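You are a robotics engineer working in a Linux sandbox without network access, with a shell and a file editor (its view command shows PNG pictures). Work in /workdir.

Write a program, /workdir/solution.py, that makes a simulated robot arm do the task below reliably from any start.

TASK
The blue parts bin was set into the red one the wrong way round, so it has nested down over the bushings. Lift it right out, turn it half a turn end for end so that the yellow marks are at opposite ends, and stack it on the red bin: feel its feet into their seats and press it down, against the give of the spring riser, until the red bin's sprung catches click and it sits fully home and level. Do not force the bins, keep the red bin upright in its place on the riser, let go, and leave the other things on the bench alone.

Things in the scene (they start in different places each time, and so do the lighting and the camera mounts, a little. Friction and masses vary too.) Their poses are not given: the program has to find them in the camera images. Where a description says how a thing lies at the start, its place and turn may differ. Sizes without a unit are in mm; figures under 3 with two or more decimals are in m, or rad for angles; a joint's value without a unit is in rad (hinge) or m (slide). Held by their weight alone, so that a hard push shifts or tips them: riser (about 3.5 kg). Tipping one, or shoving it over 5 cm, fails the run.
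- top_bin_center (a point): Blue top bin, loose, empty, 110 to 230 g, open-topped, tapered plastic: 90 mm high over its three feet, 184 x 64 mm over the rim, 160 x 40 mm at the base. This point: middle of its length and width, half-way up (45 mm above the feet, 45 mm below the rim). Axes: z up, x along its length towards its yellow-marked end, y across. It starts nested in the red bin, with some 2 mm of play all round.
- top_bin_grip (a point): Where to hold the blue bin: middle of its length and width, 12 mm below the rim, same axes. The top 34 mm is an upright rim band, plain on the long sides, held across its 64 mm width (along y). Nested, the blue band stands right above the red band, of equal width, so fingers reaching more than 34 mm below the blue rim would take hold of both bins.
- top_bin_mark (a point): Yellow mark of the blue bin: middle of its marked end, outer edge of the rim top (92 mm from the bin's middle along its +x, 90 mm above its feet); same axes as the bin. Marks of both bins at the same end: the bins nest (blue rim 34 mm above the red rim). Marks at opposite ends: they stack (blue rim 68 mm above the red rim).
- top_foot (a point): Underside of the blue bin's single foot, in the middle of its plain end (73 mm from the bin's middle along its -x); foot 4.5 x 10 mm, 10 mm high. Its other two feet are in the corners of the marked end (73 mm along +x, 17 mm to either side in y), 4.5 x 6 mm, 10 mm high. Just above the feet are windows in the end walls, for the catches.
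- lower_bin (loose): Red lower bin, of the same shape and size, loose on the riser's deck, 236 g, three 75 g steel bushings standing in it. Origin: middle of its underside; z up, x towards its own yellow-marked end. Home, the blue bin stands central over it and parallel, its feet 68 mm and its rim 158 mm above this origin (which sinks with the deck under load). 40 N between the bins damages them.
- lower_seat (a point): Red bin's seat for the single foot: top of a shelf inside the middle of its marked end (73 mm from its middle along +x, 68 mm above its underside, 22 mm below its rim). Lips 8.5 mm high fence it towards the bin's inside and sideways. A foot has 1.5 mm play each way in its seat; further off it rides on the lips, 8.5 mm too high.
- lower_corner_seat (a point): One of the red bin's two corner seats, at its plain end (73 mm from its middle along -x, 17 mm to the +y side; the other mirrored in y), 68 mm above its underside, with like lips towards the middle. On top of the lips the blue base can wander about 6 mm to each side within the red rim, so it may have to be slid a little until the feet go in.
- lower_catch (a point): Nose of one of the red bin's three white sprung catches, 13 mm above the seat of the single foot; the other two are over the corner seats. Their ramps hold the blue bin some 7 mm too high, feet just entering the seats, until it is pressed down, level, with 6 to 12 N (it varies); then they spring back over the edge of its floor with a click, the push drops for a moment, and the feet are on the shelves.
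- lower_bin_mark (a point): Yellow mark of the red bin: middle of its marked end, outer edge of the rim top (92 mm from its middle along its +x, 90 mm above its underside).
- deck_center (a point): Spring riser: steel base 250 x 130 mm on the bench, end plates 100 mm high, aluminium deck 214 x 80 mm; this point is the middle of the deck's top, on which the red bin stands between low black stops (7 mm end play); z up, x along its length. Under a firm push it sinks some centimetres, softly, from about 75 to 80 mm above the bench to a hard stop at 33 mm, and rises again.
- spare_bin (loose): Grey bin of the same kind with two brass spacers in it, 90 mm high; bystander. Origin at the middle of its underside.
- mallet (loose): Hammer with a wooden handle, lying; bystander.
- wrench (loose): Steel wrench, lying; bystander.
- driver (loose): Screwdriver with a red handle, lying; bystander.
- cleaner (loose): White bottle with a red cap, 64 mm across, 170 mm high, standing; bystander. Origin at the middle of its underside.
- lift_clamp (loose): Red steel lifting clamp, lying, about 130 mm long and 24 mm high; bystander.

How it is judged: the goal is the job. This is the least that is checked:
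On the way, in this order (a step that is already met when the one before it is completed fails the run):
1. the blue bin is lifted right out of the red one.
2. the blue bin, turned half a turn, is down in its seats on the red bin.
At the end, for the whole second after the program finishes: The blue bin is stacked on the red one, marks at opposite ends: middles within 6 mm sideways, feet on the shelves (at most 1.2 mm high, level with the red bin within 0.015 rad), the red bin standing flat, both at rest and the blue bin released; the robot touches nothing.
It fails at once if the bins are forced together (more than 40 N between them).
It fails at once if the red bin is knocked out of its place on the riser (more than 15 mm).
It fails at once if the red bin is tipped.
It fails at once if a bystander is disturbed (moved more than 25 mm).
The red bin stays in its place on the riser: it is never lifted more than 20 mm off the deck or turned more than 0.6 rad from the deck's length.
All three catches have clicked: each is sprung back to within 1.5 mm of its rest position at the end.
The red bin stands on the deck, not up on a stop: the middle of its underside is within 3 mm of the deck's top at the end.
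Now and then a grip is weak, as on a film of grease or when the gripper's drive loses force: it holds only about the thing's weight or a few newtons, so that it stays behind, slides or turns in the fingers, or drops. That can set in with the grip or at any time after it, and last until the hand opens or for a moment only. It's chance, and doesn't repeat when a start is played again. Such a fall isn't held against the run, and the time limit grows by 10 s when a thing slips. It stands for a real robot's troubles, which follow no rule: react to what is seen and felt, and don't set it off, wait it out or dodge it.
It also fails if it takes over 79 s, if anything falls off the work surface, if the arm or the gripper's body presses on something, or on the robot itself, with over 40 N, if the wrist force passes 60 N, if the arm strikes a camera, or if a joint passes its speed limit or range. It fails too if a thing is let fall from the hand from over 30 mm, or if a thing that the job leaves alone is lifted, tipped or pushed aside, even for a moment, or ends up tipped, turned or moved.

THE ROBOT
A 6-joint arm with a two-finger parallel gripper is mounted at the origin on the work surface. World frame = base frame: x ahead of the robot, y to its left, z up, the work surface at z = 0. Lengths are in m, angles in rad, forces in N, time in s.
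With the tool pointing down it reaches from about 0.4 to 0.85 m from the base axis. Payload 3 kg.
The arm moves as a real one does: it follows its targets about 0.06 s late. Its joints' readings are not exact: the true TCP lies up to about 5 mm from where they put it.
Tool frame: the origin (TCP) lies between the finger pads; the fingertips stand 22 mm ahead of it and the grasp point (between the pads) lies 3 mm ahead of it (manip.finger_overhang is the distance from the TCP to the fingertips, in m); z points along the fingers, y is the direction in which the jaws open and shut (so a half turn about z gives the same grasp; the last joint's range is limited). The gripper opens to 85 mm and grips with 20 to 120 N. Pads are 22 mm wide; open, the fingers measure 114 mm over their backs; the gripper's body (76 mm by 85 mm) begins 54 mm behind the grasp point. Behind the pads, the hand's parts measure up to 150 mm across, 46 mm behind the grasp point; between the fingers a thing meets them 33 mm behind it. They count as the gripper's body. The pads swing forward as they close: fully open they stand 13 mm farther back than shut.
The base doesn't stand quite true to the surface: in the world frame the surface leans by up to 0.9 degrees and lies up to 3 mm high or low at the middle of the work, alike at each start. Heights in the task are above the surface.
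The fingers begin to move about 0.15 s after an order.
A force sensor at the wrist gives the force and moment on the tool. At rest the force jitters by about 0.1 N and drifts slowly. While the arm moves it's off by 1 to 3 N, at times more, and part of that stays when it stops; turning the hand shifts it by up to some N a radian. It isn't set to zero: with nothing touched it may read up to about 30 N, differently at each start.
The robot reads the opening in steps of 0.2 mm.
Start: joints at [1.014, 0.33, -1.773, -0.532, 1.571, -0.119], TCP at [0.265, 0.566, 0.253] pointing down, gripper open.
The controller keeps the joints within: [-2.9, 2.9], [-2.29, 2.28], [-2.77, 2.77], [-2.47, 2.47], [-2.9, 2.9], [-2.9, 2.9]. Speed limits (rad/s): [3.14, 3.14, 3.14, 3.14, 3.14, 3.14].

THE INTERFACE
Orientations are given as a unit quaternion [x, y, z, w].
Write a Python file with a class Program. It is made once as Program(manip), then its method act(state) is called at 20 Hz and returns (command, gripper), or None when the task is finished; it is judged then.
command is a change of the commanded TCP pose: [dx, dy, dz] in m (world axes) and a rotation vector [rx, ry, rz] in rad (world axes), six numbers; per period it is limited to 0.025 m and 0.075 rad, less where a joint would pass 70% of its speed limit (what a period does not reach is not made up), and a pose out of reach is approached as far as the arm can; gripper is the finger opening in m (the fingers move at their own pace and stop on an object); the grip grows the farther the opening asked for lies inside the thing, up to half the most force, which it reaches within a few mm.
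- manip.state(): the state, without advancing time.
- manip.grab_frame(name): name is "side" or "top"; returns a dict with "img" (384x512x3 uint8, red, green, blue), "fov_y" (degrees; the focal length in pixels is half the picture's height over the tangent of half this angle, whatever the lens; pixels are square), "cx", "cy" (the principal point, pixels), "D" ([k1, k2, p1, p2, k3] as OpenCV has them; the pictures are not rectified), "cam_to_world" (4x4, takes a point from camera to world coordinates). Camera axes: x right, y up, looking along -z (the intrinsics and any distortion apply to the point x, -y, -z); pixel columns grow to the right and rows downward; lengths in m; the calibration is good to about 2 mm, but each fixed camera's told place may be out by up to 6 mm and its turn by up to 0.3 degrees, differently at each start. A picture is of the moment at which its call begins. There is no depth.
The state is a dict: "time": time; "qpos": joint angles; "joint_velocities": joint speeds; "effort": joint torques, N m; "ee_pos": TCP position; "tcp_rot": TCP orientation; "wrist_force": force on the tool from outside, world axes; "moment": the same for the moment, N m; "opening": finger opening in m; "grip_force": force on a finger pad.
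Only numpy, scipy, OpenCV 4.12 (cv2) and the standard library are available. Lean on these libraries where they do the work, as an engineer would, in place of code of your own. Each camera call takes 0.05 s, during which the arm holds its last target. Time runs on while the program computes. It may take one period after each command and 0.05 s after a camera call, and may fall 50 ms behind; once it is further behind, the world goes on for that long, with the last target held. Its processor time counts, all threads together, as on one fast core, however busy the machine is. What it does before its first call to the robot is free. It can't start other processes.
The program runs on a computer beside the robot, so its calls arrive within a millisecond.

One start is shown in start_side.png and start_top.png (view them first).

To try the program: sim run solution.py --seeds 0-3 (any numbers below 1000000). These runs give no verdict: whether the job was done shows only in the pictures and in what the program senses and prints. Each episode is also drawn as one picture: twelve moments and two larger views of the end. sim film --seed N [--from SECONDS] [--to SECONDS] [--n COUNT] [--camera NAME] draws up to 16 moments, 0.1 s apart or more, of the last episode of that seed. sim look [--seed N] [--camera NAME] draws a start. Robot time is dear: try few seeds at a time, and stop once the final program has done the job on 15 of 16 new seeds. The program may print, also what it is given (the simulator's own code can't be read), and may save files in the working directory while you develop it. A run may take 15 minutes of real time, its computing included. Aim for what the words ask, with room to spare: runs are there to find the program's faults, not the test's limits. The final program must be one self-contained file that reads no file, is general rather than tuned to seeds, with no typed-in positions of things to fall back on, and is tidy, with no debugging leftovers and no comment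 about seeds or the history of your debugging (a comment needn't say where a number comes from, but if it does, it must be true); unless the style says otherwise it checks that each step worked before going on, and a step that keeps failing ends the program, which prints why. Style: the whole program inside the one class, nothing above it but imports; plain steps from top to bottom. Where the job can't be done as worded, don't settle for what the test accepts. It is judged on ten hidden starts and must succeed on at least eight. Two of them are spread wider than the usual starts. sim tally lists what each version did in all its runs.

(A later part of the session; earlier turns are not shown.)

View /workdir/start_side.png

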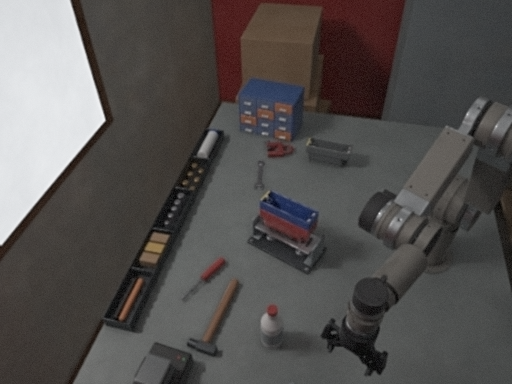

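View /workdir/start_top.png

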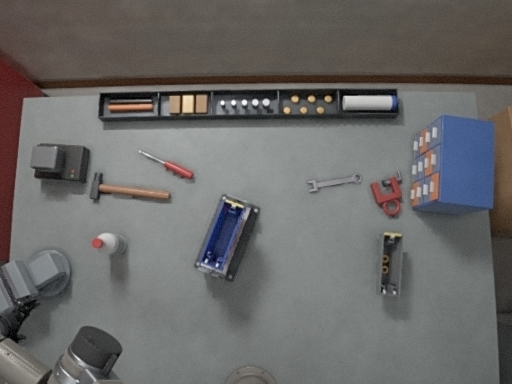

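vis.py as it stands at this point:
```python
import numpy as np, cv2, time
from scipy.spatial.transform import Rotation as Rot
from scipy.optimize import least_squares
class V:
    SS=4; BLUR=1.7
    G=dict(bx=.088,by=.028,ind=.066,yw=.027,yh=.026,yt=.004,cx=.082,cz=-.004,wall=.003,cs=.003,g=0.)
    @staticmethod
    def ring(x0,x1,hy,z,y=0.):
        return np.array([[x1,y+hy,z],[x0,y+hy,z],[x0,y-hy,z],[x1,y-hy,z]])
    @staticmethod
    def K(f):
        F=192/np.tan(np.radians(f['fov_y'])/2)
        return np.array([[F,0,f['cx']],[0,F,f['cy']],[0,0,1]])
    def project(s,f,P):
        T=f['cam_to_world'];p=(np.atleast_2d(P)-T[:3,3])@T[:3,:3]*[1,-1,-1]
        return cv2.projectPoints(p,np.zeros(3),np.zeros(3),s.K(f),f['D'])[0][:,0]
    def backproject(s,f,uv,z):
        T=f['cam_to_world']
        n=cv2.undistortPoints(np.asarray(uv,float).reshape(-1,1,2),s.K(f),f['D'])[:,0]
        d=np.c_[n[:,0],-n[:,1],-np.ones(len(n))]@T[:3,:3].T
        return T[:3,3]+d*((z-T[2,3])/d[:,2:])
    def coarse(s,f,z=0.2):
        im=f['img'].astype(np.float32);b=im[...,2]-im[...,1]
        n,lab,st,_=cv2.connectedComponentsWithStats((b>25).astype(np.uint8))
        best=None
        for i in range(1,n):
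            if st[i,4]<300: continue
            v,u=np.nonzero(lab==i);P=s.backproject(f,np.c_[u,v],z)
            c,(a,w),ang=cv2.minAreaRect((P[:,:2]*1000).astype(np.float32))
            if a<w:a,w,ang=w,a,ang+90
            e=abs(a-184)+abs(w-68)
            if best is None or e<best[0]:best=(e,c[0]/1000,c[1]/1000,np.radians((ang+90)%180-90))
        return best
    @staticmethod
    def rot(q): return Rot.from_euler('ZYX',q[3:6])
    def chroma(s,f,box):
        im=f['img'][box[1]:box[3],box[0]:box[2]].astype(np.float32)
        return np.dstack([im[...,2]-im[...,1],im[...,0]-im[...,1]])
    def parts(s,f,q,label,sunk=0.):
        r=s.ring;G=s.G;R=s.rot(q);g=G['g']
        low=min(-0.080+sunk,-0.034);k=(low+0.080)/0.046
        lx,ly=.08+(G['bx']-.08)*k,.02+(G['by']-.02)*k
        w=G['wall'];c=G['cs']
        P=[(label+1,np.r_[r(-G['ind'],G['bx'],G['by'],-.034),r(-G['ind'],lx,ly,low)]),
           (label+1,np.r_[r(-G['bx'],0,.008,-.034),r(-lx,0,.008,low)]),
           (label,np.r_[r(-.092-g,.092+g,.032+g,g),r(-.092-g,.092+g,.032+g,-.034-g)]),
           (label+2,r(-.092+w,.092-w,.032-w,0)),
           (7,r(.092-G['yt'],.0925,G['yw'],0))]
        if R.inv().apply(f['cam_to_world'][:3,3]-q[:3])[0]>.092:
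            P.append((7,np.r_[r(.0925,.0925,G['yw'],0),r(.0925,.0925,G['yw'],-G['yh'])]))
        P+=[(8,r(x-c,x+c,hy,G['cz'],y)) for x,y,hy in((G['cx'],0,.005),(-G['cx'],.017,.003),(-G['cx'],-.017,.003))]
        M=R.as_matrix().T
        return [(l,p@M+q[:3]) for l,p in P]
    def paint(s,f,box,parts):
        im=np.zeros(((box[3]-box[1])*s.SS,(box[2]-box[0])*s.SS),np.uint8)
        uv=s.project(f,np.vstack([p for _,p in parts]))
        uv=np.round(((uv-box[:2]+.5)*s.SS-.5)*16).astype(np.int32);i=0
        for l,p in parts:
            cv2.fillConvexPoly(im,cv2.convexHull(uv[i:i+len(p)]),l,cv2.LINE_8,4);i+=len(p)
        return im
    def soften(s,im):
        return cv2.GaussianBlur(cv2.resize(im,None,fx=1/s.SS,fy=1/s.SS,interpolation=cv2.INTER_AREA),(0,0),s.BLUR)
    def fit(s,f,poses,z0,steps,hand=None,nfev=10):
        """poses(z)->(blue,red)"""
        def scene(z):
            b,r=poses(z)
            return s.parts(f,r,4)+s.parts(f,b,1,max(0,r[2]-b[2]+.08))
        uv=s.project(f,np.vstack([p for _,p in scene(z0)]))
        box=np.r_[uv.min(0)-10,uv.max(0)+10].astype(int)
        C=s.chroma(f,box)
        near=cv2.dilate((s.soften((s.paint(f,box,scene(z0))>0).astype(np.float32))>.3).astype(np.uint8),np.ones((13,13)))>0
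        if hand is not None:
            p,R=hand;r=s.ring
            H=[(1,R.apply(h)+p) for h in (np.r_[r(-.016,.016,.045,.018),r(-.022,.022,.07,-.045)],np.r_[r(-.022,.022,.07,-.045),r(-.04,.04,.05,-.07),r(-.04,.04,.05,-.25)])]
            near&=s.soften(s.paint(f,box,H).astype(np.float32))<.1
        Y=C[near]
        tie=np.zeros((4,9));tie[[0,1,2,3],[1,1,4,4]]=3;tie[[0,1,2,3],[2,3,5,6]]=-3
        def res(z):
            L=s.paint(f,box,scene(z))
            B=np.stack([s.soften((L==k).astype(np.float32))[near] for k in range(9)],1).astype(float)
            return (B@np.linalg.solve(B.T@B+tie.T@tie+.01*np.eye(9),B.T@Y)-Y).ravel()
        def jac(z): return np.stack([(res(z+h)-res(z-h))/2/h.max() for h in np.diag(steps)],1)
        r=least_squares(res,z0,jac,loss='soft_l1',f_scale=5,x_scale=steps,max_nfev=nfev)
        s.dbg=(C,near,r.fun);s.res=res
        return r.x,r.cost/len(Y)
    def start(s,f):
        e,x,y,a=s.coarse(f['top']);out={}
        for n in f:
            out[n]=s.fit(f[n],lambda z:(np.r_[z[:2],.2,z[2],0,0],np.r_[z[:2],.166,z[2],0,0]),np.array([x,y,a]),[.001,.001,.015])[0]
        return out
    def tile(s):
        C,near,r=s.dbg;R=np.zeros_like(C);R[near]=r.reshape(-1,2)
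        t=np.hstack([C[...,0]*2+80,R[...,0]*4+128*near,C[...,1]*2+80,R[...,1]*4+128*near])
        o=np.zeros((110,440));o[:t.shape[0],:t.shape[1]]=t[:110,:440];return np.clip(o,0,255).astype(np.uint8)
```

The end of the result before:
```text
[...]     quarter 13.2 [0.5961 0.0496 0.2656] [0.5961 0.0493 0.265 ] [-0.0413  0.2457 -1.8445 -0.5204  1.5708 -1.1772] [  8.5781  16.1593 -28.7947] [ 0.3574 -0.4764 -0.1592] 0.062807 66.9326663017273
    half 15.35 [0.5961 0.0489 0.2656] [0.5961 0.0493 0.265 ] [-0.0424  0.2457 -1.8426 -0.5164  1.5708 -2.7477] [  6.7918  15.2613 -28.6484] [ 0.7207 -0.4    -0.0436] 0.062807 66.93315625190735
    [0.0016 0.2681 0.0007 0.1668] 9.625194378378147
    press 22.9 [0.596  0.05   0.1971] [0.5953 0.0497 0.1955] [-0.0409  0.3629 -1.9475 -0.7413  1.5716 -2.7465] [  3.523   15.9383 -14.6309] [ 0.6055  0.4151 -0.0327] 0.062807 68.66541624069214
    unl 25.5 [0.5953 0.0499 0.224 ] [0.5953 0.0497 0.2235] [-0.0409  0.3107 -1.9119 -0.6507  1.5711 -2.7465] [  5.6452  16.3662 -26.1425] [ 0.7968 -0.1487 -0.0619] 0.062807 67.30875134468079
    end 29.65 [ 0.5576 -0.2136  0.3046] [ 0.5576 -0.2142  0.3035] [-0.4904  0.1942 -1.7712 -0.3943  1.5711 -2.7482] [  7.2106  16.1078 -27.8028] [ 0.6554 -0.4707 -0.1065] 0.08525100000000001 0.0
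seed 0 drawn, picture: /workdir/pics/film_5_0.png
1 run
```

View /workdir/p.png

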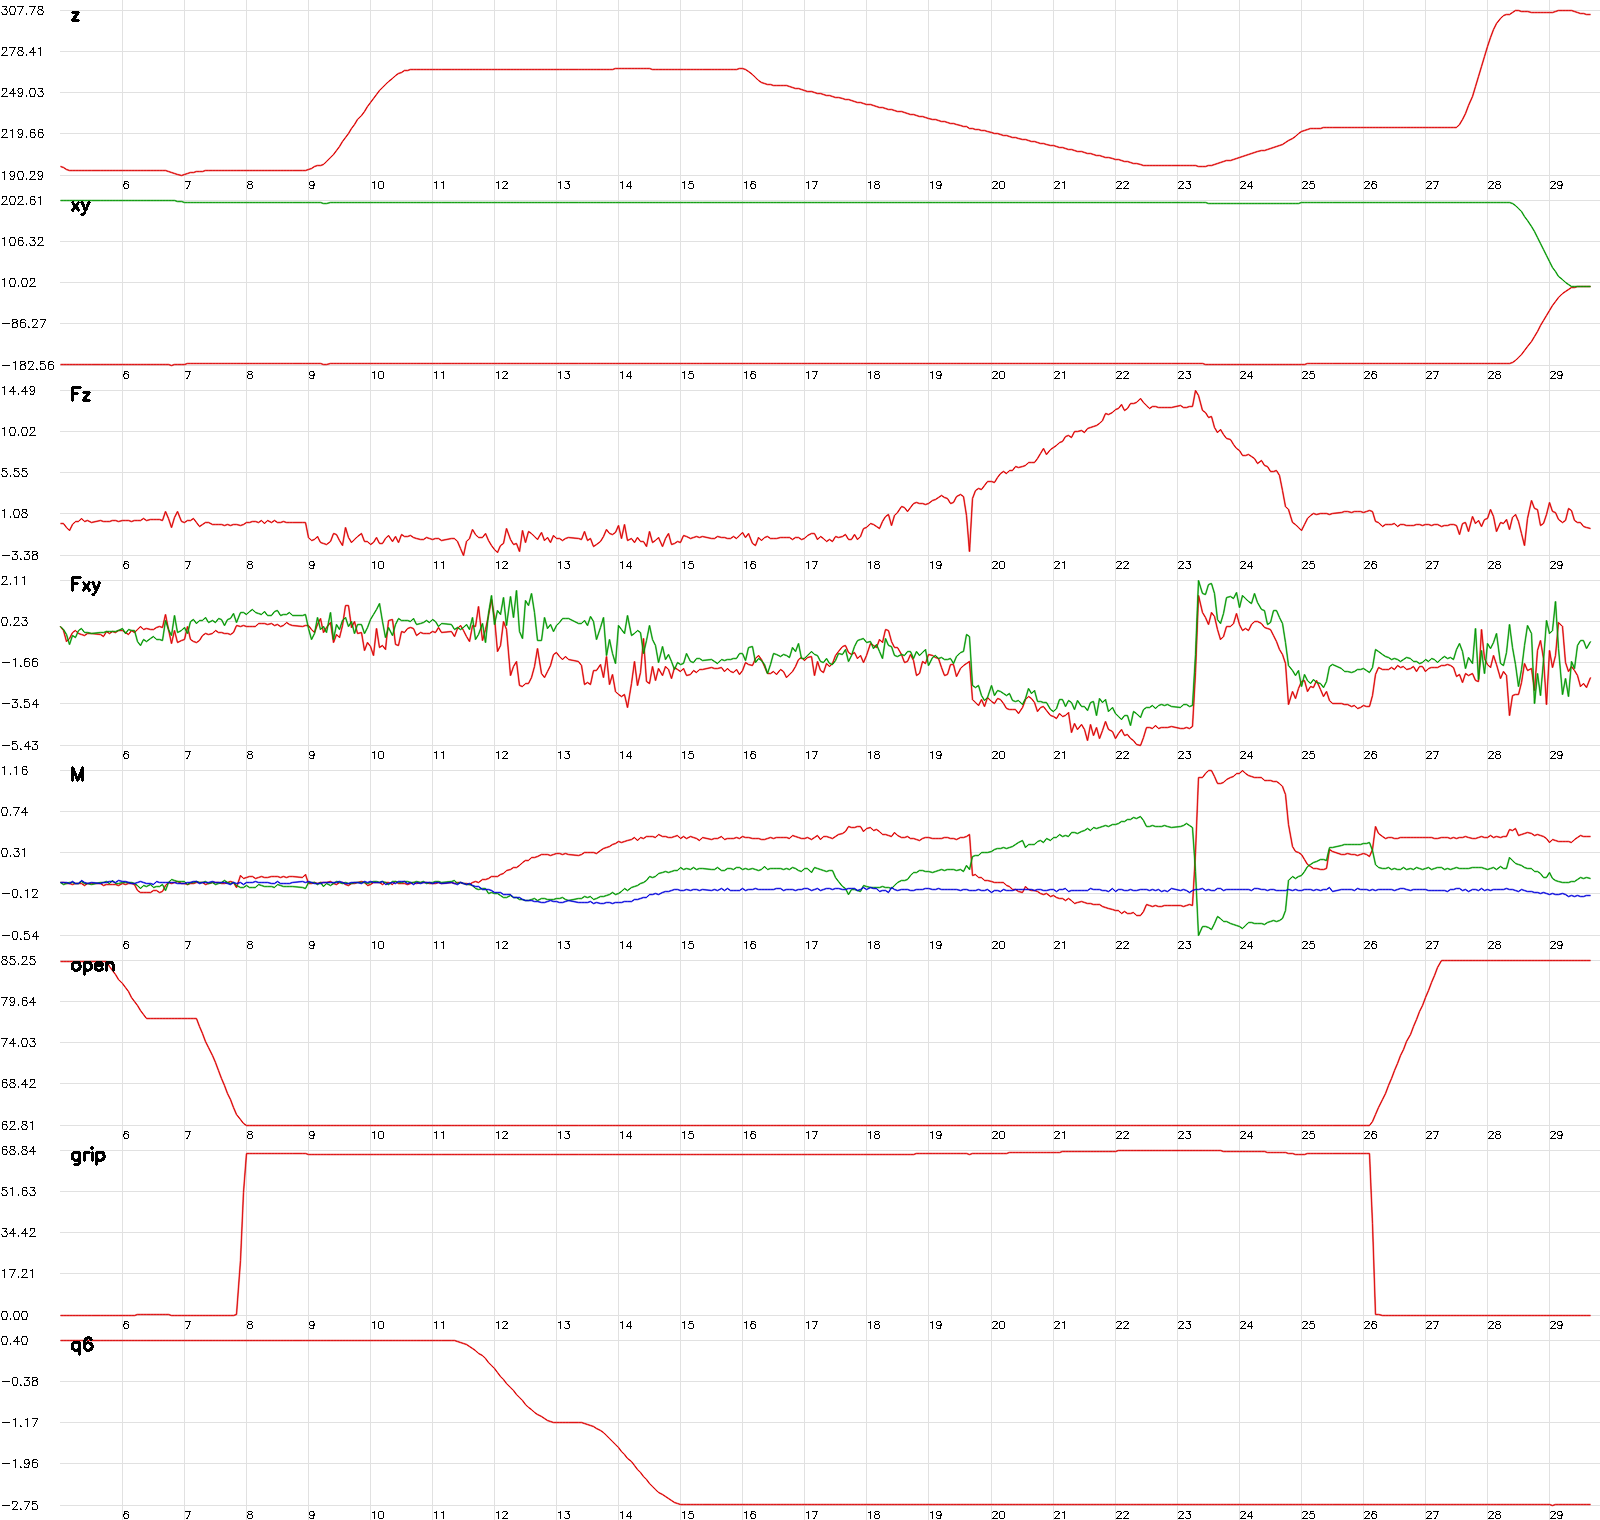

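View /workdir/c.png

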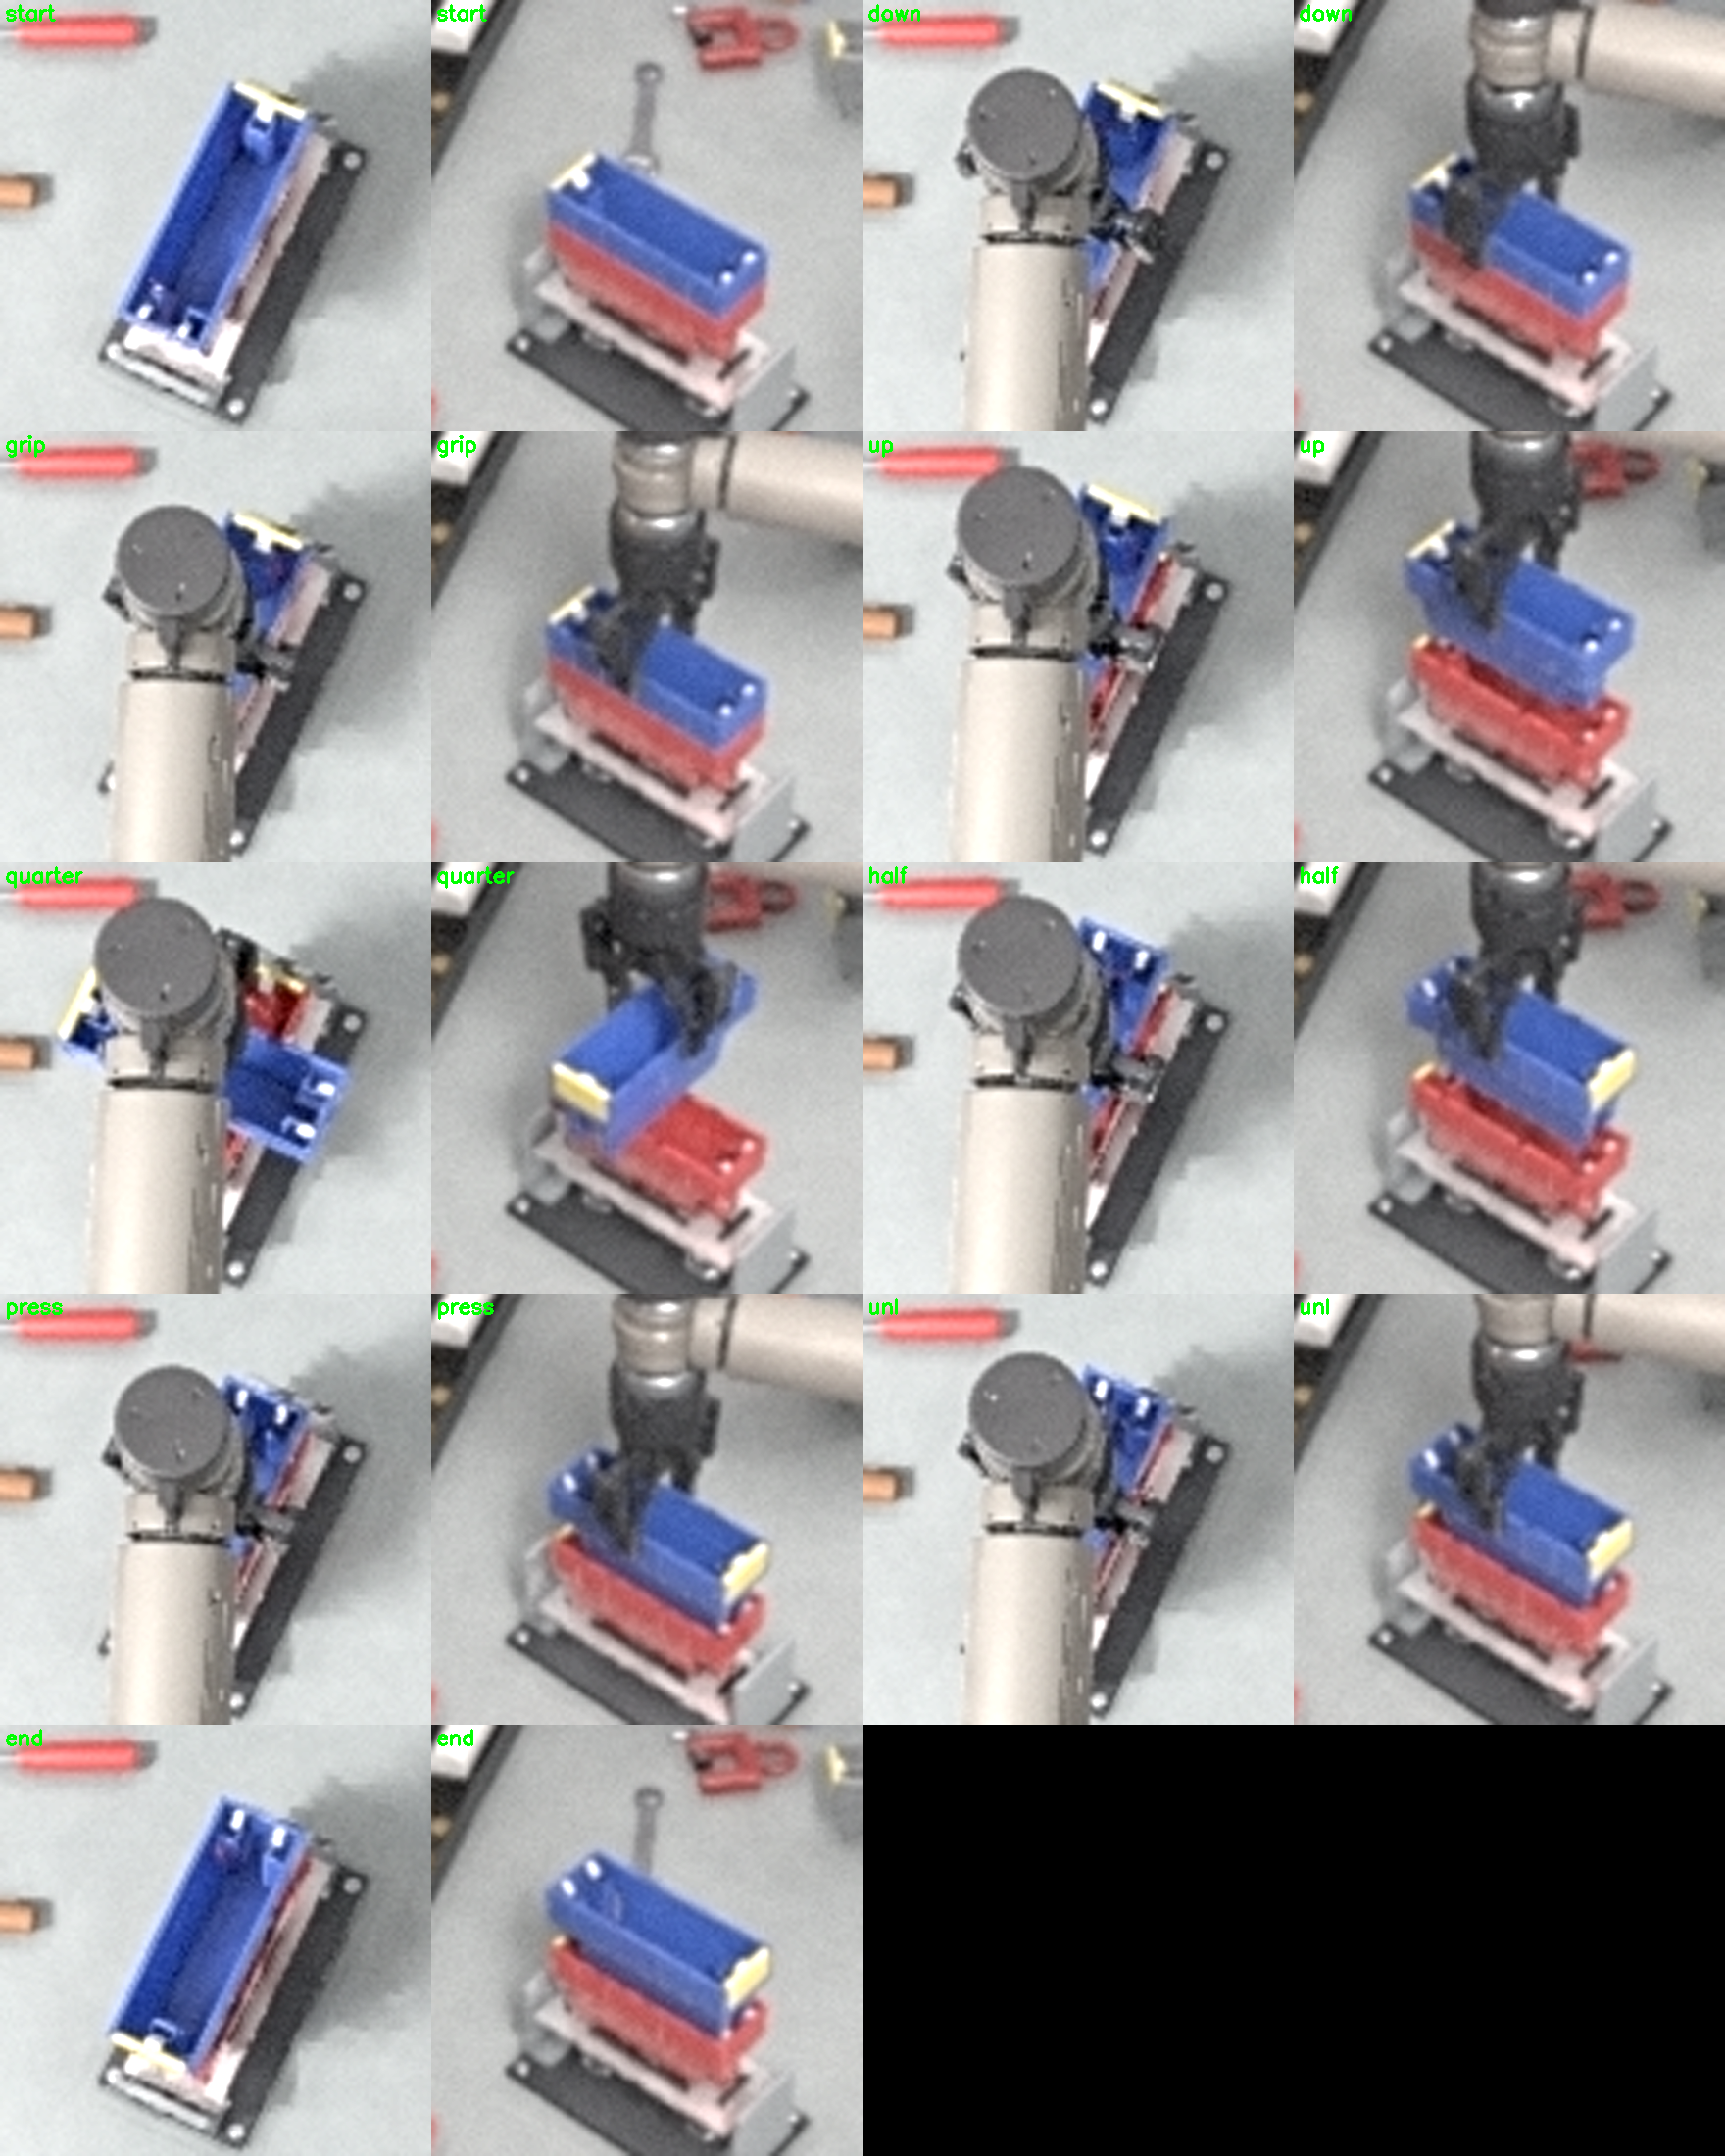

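```bash
cd /workdir; python3 - <<'E'
s=open('vis.py').read()
s=s.replace("cs=.003,g=0.)","cs=.003,g=0.,tip=.016,fx=.012,fy=.044,kx=.016,ky=.066,kz=-.04,ix=.019,br=.04,bz=-.052,pz=-.022)")
i=s.index("    def fit(");j=s.index("    def start(")
s=s[:i]+'''    def hand_parts(s,f,p,R):
        r=s.ring;G=s.G;M=R.as_matrix().T
        k=np.sign((f['cam_to_world'][:3,3]-p)@M[1])
        def slab(hx,y0,y1,z,k): return r(-hx,hx,(y1-y0)/2,z,k*(y0+y1)/2)
        def finger(k): return [np.r_[slab(.011,.032,.039,G['tip'],k),slab(G['fx'],.032,G['fy'],G['pz'],k)],
              np.r_[slab(G['fx'],.032,G['fy'],G['pz'],k),slab(G['kx'],.04,G['ky'],G['kz'],k),slab(G['kx'],.03,G['ky']-.005,-.075,k)],
              np.r_[slab(G['ix'],.034,.044,G['pz']-.005,k),slab(G['ix'],.008,.018,-.07,k)]]
        a=np.arange(8)*np.pi/4
        body=np.vstack([np.c_[G['br']*np.cos(a),G['br']*np.sin(a),np.full(8,z)] for z in(-.075,-.16)]+[r(-.018,.018,.03,G['bz'])])
        return [(9,h@M+p) for h in finger(k)+finger(-k)[1:]+[body]]
    def fit(s,f,poses,z0,steps,nfev=10):
        """poses(z)->(blue,red[,hand])"""
        def scene(z):
            b,r,*h=poses(z)
            return s.parts(f,r,4)+s.parts(f,b,1,max(0,r[2]-b[2]+.08))+(s.hand_parts(f,*h[0]) if h else [])
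        bins=[p for p in scene(z0) if p[0]!=9]
        uv=s.project(f,np.vstack([p for _,p in bins]))
        box=np.r_[uv.min(0)-10,uv.max(0)+10].astype(int)
        C=s.chroma(f,box)
        near=cv2.dilate((s.soften((s.paint(f,box,bins)>0).astype(np.float32))>.3).astype(np.uint8),np.ones((11,11)))>0
        Y=C[near]
        tie=np.zeros((5,10));tie[range(5),[1,1,4,4,0]]=3;tie[range(5),[2,3,5,6,9]]=-3
        def res(z):
            L=s.paint(f,box,scene(z))
            B=np.stack([s.soften((L==k).astype(np.float32))[near] for k in range(10)],1).astype(float)
            return (B@np.linalg.solve(B.T@B+tie.T@tie+.01*np.eye(10),B.T@Y)-Y).ravel()
        def jac(z): return np.stack([(res(z+h)-res(z-h))/2/h.max() for h in np.diag(steps)],1)
        r=least_squares(res,z0,jac,loss='soft_l1',f_scale=5,x_scale=steps,max_nfev=nfev)
        s.dbg=(C,near,r.fun);s.res=res
        return r.x,r.cost/len(Y)
'''+s[j:]
open('vis.py','w').write(s)
E
cat > t3.py <<'E'
from vis import *
import pickle,glob,sys
np.set_printoptions(precision=4,suppress=True,linewidth=150)
v=V()
log,fr=pickle.load(open(sorted(glob.glob('e_*.pkl'))[-1],'rb'))
D=[pickle.load(open(fn,'rb'))[0] for fn in sorted(glob.glob('d_*.pkl'))]
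def evaluate(show=False):
    rows=[];RS=[]
    o=v.start(fr[0][1])
    c=np.r_[o['side'][:2],0];a=o['side'][2];u=np.array([np.cos(a),np.sin(a),0]);n=np.cross([0,0,1],u)
    zg=fr[2][2]['ee_pos'][2]
    for tag,f,st in fr[2:]:
        R=Rot.from_quat(st['tcp_rot']);yaw=np.arctan2(*R.as_matrix()[1::-1,0]);t=time.time();dz=st['ee_pos'][2]-zg
        zr=dict(grip=.166,up=.171,quarter=.171,half=.171,press=.136,unl=.163).get(tag)
        if tag=='end':
            for cam in f:
                cc=np.r_[o[cam][:2],0]
                z,cost=v.fit(f[cam],lambda z:(np.r_[cc+u*z[0]+[0,0,z[1]],a+np.pi,0,0],np.r_[cc+u*z[2]+[0,0,z[3]],a,0,0]),np.array([0,.234,0,.166]),[.001]*4)
                RS.append((v.res,z));rows.append(v.tile())
                if show:print(tag,cam,z,cost)
            continue
        z,cost=v.fit(f['side'],lambda z:(np.r_[c+u*z[0]+[0,0,.2+dz+z[1]],yaw,0,0],np.r_[c+u*z[2]+[0,0,zr+z[3]],a,0,0],(c+u*z[4]+[0,0,.193+dz+z[5]],R)),np.zeros(6),[.001]*6)
        RS.append((v.res,z));rows.append(v.tile())
        if show:print(tag,z*1000,cost,time.time()-t)
    for d in D:
        e,x,y,a=v.coarse(d['top'])
        for cam in d:
            z,cost=v.fit(d[cam],lambda z:(np.r_[z[:2],.2,z[2],0,0],np.r_[z[:2],.166,z[2],0,0]),np.array([x,y,a]),[.001,.001,.015]);RS.append((v.res,z))
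    if show:
        rows=rows[:8];cv2.imwrite('c.png',cv2.resize(np.hstack([np.vstack(rows[:4]),np.vstack(rows[4:])]),None,fx=2.2,fy=2.2,interpolation=0))
    return RS
evaluate(True)
for it in range(4):
    RS=evaluate()
    cost=lambda:sum(np.mean(np.sqrt(1+(r(z)/5)**2)-1) for r,z in RS)
    b=cost()
    for k in list(v.G)+['BLUR']:
        for sg in(1,-1):
            for _ in range(2):
                def ch(s_):
                    if k=='BLUR':v.BLUR+=s_*.07
                    else:v.G[k]+=s_*(.0005 if k in('g','cs','yt','wall') else .0015)
                ch(sg);c=cost()
                if c<b-2e-3:b=c
                else:ch(-sg);break
    print(b,v.BLUR,{k:round(x,4) for k,x in v.G.items()})
evaluate(True)
E
python3 t3.py
```

View /workdir/c.png

```text
grip [-0.085  -1.7847  0.6101 -4.3538  7.3972 -2.0265] 8.890192853714106 0.10844659805297852
up [ 0.2373 -4.5843 -0.101  -3.4579  6.8426 -1.7153] 9.467014937943922 0.0922703742980957
quarter [ 1.2794 -3.5108  0.4899 -4.0929 -0.4272  4.4766] 11.13102754515781 0.12278628349304199
half [ 0.6094 -3.3078 -0.2994 -3.2859  7.2453 -3.1779] 9.627485579720037 0.12749600410461426
press [-0.4561 -3.0949  0.0529 -8.3478  7.4706 -3.6002] 8.01153523258716 0.11995673179626465
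unl [-1.1608 -2.8645 -1.9567 -6.8336  6.2947 -2.7252] 8.583278613348147 0.1522972583770752
end top [-0.0033  0.2436 -0.0038  0.1448] 13.161849062393658
end side [-0.0008  0.2293 -0.0016  0.1605] 7.83111402217858
Traceback (most recent call last):
  File "/workdir/t3.py", line 36, in <module>
    b=cost()
  File "/workdir/t3.py", line 35, in <lambda>
    cost=lambda:sum(np.mean(np.sqrt(1+(r(z)/5)**2)-1) for r,z in RS)
                ~~~^^^^^^^^^^^^^^^^^^^^^^^^^^^^^^^^^^^^^^^^^^^^^^^^^
  File "/workdir/t3.py", line 35, in <genexpr>
    cost=lambda:sum(np.mean(np.sqrt(1+(r(z)/5)**2)-1) for r,z in RS)
                                       ~^^^
  File "/workdir/vis.py", line 86, in res
    L=s.paint(f,box,scene(z))
                    ~~~~~^^^
  File "/workdir/vis.py", line 76, in scene
    b,r,*h=poses(z)
           ~~~~~^^^
  File "/workdir/t3.py", line 22, in <lambda>
    z,cost=v.fit(f['side'],lambda z:(np.r_[c+u*z[0]+[0,0,.2+dz+z[1]],yaw,0,0],np.r_[c+u*z[2]+[0,0,zr+z[3]],a,0,0],(c+u*z[4]+[0,0,.193+dz+z[5]],R)),np.zeros(6),[.001]*6)
                                                                                                  ~~^~~~~
TypeError: unsupported operand type(s) for +: 'NoneType' and 'float'
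```

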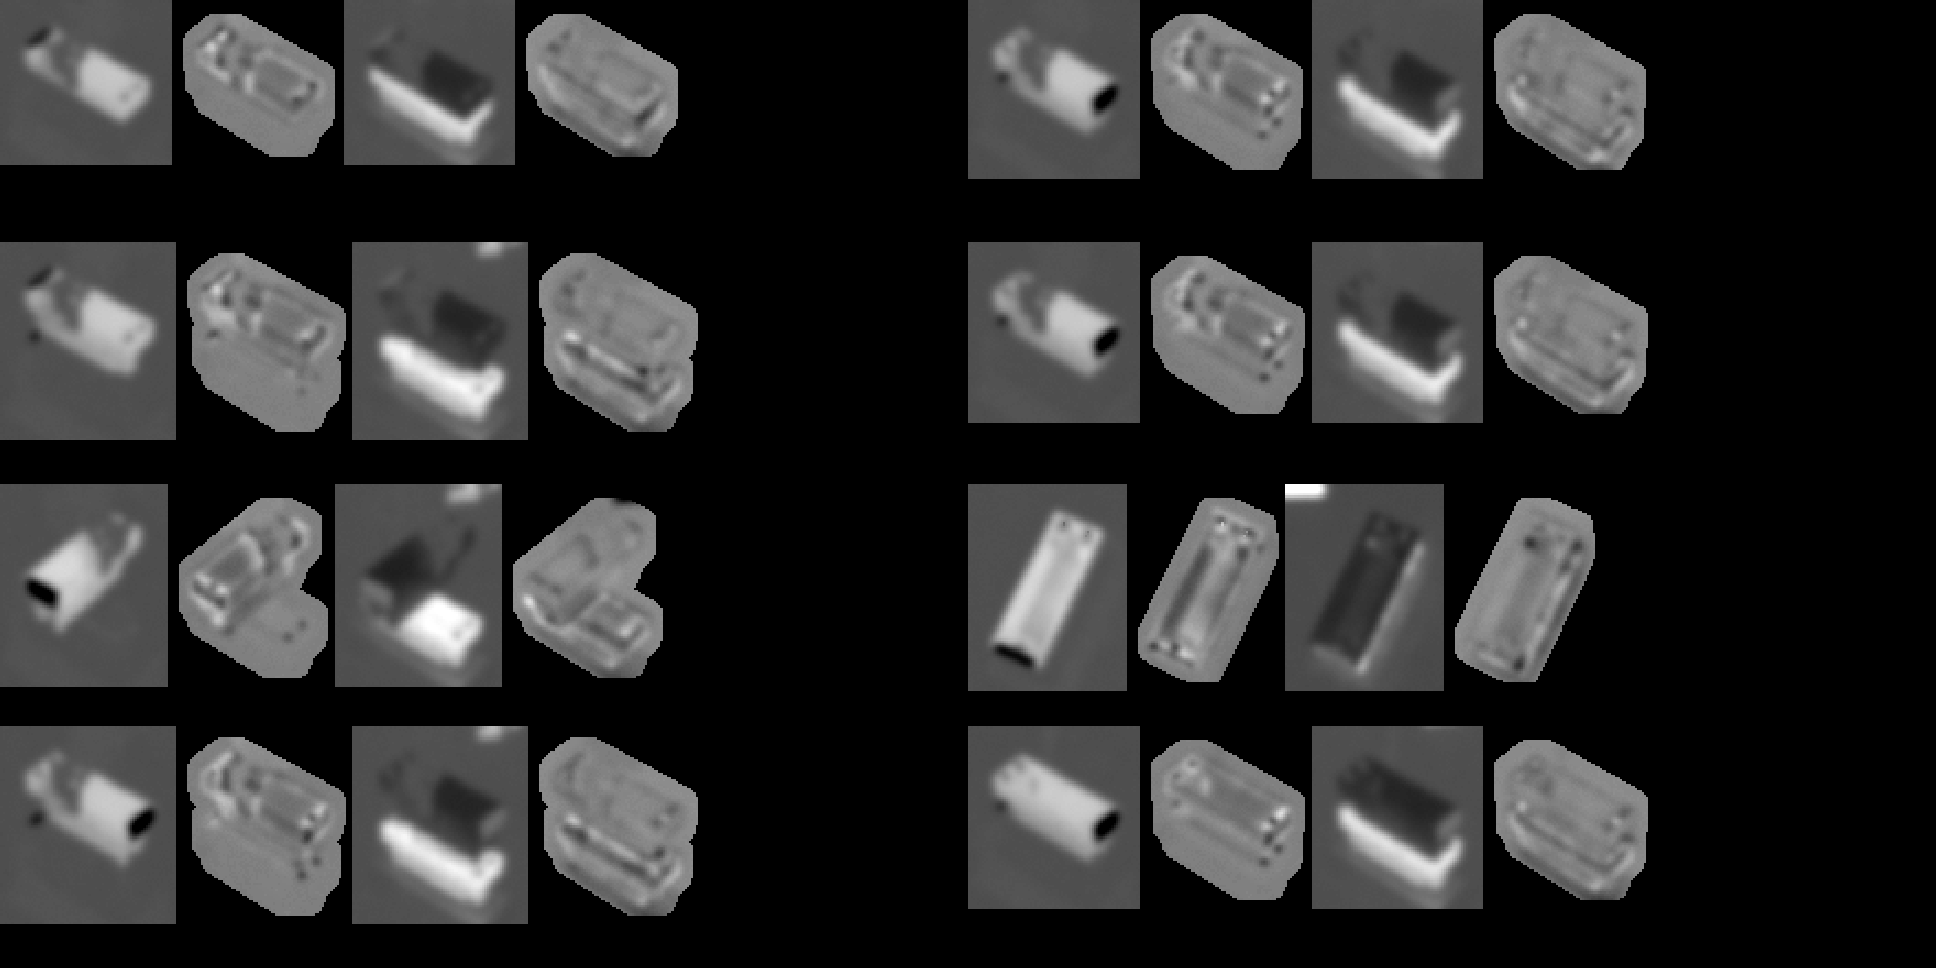

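```bash
cd /workdir; python3 - <<'E'
s=open('t3.py').read()
s=s.replace("lambda z:(np.r_[c+u*z[0]+[0,0,.2+dz","lambda z,c=c,dz=dz,yaw=yaw,zr=zr,R=R,a=a:(np.r_[c+u*z[0]+[0,0,.2+dz")
s=s.replace("lambda z:(np.r_[cc+u*z[0]+[0,0,z[1]],a+np.pi,0,0],np.r_[cc+u*z[2]+[0,0,z[3]],a,0,0]),np.array([0,.234,0,.166]),[.001]*4","lambda z,cc=cc,a=a:(np.r_[cc+u*z[0]+n*z[1]+[0,0,.234],a+np.pi,0,0],np.r_[cc+u*z[2]+n*z[3]+[0,0,.166],a,0,0]),np.zeros(4),[.001]*4")
open('t3.py','w').write(s)
E
python3 t3.py
```

```text
grip [-0.085  -1.7847  0.6101 -4.3538  7.3972 -2.0265] 8.890192853714106 0.12228846549987793
up [ 0.2373 -4.5843 -0.101  -3.4579  6.8426 -1.7153] 9.467014937943922 0.100860595703125
quarter [ 1.2794 -3.5108  0.4899 -4.0929 -0.4272  4.4766] 11.13102754515781 0.13417339324951172
half [ 0.6094 -3.3078 -0.2994 -3.2859  7.2453 -3.1779] 9.627485579720037 0.1339735984802246
press [-0.4561 -3.0949  0.0529 -8.3478  7.4706 -3.6002] 8.01153523258716 0.1265242099761963
unl [-1.1608 -2.8645 -1.9567 -6.8336  6.2947 -2.7252] 8.583278613348147 0.159529447555542
end top [-0.0025  0.0018 -0.0061 -0.0063] 11.967079251098287
end side [-0.003   0.0035 -0.0034  0.0028] 8.314559843297895
1.9779952419967433 1.84 {'bx': 0.0865, 'by': 0.025, 'ind': 0.0645, 'yw': 0.027, 'yh': 0.026, 'yt': 0.005, 'cx': 0.082, 'cz': -0.004, 'wall': 0.003, 'cs': 0.003, 'g': -0.0005, 'tip': 0.016, 'fx': 0.015, 'fy': 0.044, 'kx': 0.0175, 'ky': 0.0675, 'kz': -0.04, 'ix': 0.019, 'br': 0.04, 'bz': -0.052, 'pz': -0.022}
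1.8259167816558368 1.9800000000000002 {'bx': 0.085, 'by': 0.025, 'ind': 0.0645, 'yw': 0.027, 'yh': 0.026, 'yt': 0.006, 'cx': 0.0805, 'cz': -0.004, 'wall': 0.0035, 'cs': 0.004, 'g': -0.0005, 'tip': 0.016, 'fx': 0.0165, 'fy': 0.044, 'kx': 0.0175, 'ky': 0.0675, 'kz': -0.0385, 'ix': 0.0175, 'br': 0.04, 'bz': -0.052, 'pz': -0.022}
1.7477379653445468 2.12 {'bx': 0.085, 'by': 0.025, 'ind': 0.0645, 'yw': 0.027, 'yh': 0.0245, 'yt': 0.0065, 'cx': 0.0805, 'cz': -0.004, 'wall': 0.004, 'cs': 0.0045, 'g': -0.0005, 'tip': 0.016, 'fx': 0.0165, 'fy': 0.044, 'kx': 0.0175, 'ky': 0.0675, 'kz': -0.0385, 'ix': 0.0175, 'br': 0.04, 'bz': -0.052, 'pz': -0.022}
1.7080335105703703 2.19 {'bx': 0.085, 'by': 0.025, 'ind': 0.0645, 'yw': 0.027, 'yh': 0.0245, 'yt': 0.007, 'cx': 0.082, 'cz': -0.004, 'wall': 0.0045, 'cs': 0.0045, 'g': -0.0005, 'tip': 0.016, 'fx': 0.0165, 'fy': 0.044, 'kx': 0.0175, 'ky': 0.0675, 'kz': -0.0385, 'ix': 0.016, 'br': 0.0385, 'bz': -0.052, 'pz': -0.022}
grip [ 0.2602 -2.137  -0.5955 -3.4702  4.8458 -0.4614] 5.198898583714278 0.07572174072265625
up [ 0.4956 -3.4428 -0.3077 -2.7894  5.9002 -4.1702] 6.648250131924607 0.1353466510772705
quarter [ 1.8363 -4.6976 -0.7851 -3.1779  2.1099  2.1516] 8.095089947061375 0.08491253852844238
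half [-0.5212 -3.1247 -0.2901 -2.9583  5.8919 -4.1131] 6.023474341112119 0.13764023780822754
press [-1.1018 -3.3473 -0.3335 -6.681   5.4828 -3.5275] 4.863437139186042 0.14285826683044434
unl [-2.0165 -3.1226 -2.0781 -6.2324  4.369  -1.9144] 5.475165149388976 0.11217141151428223
end top [-0.0051  0.002  -0.0075 -0.0036] 11.521883665085621
end side [-0.0042  0.0033 -0.0041  0.0027] 6.114446193548688
```

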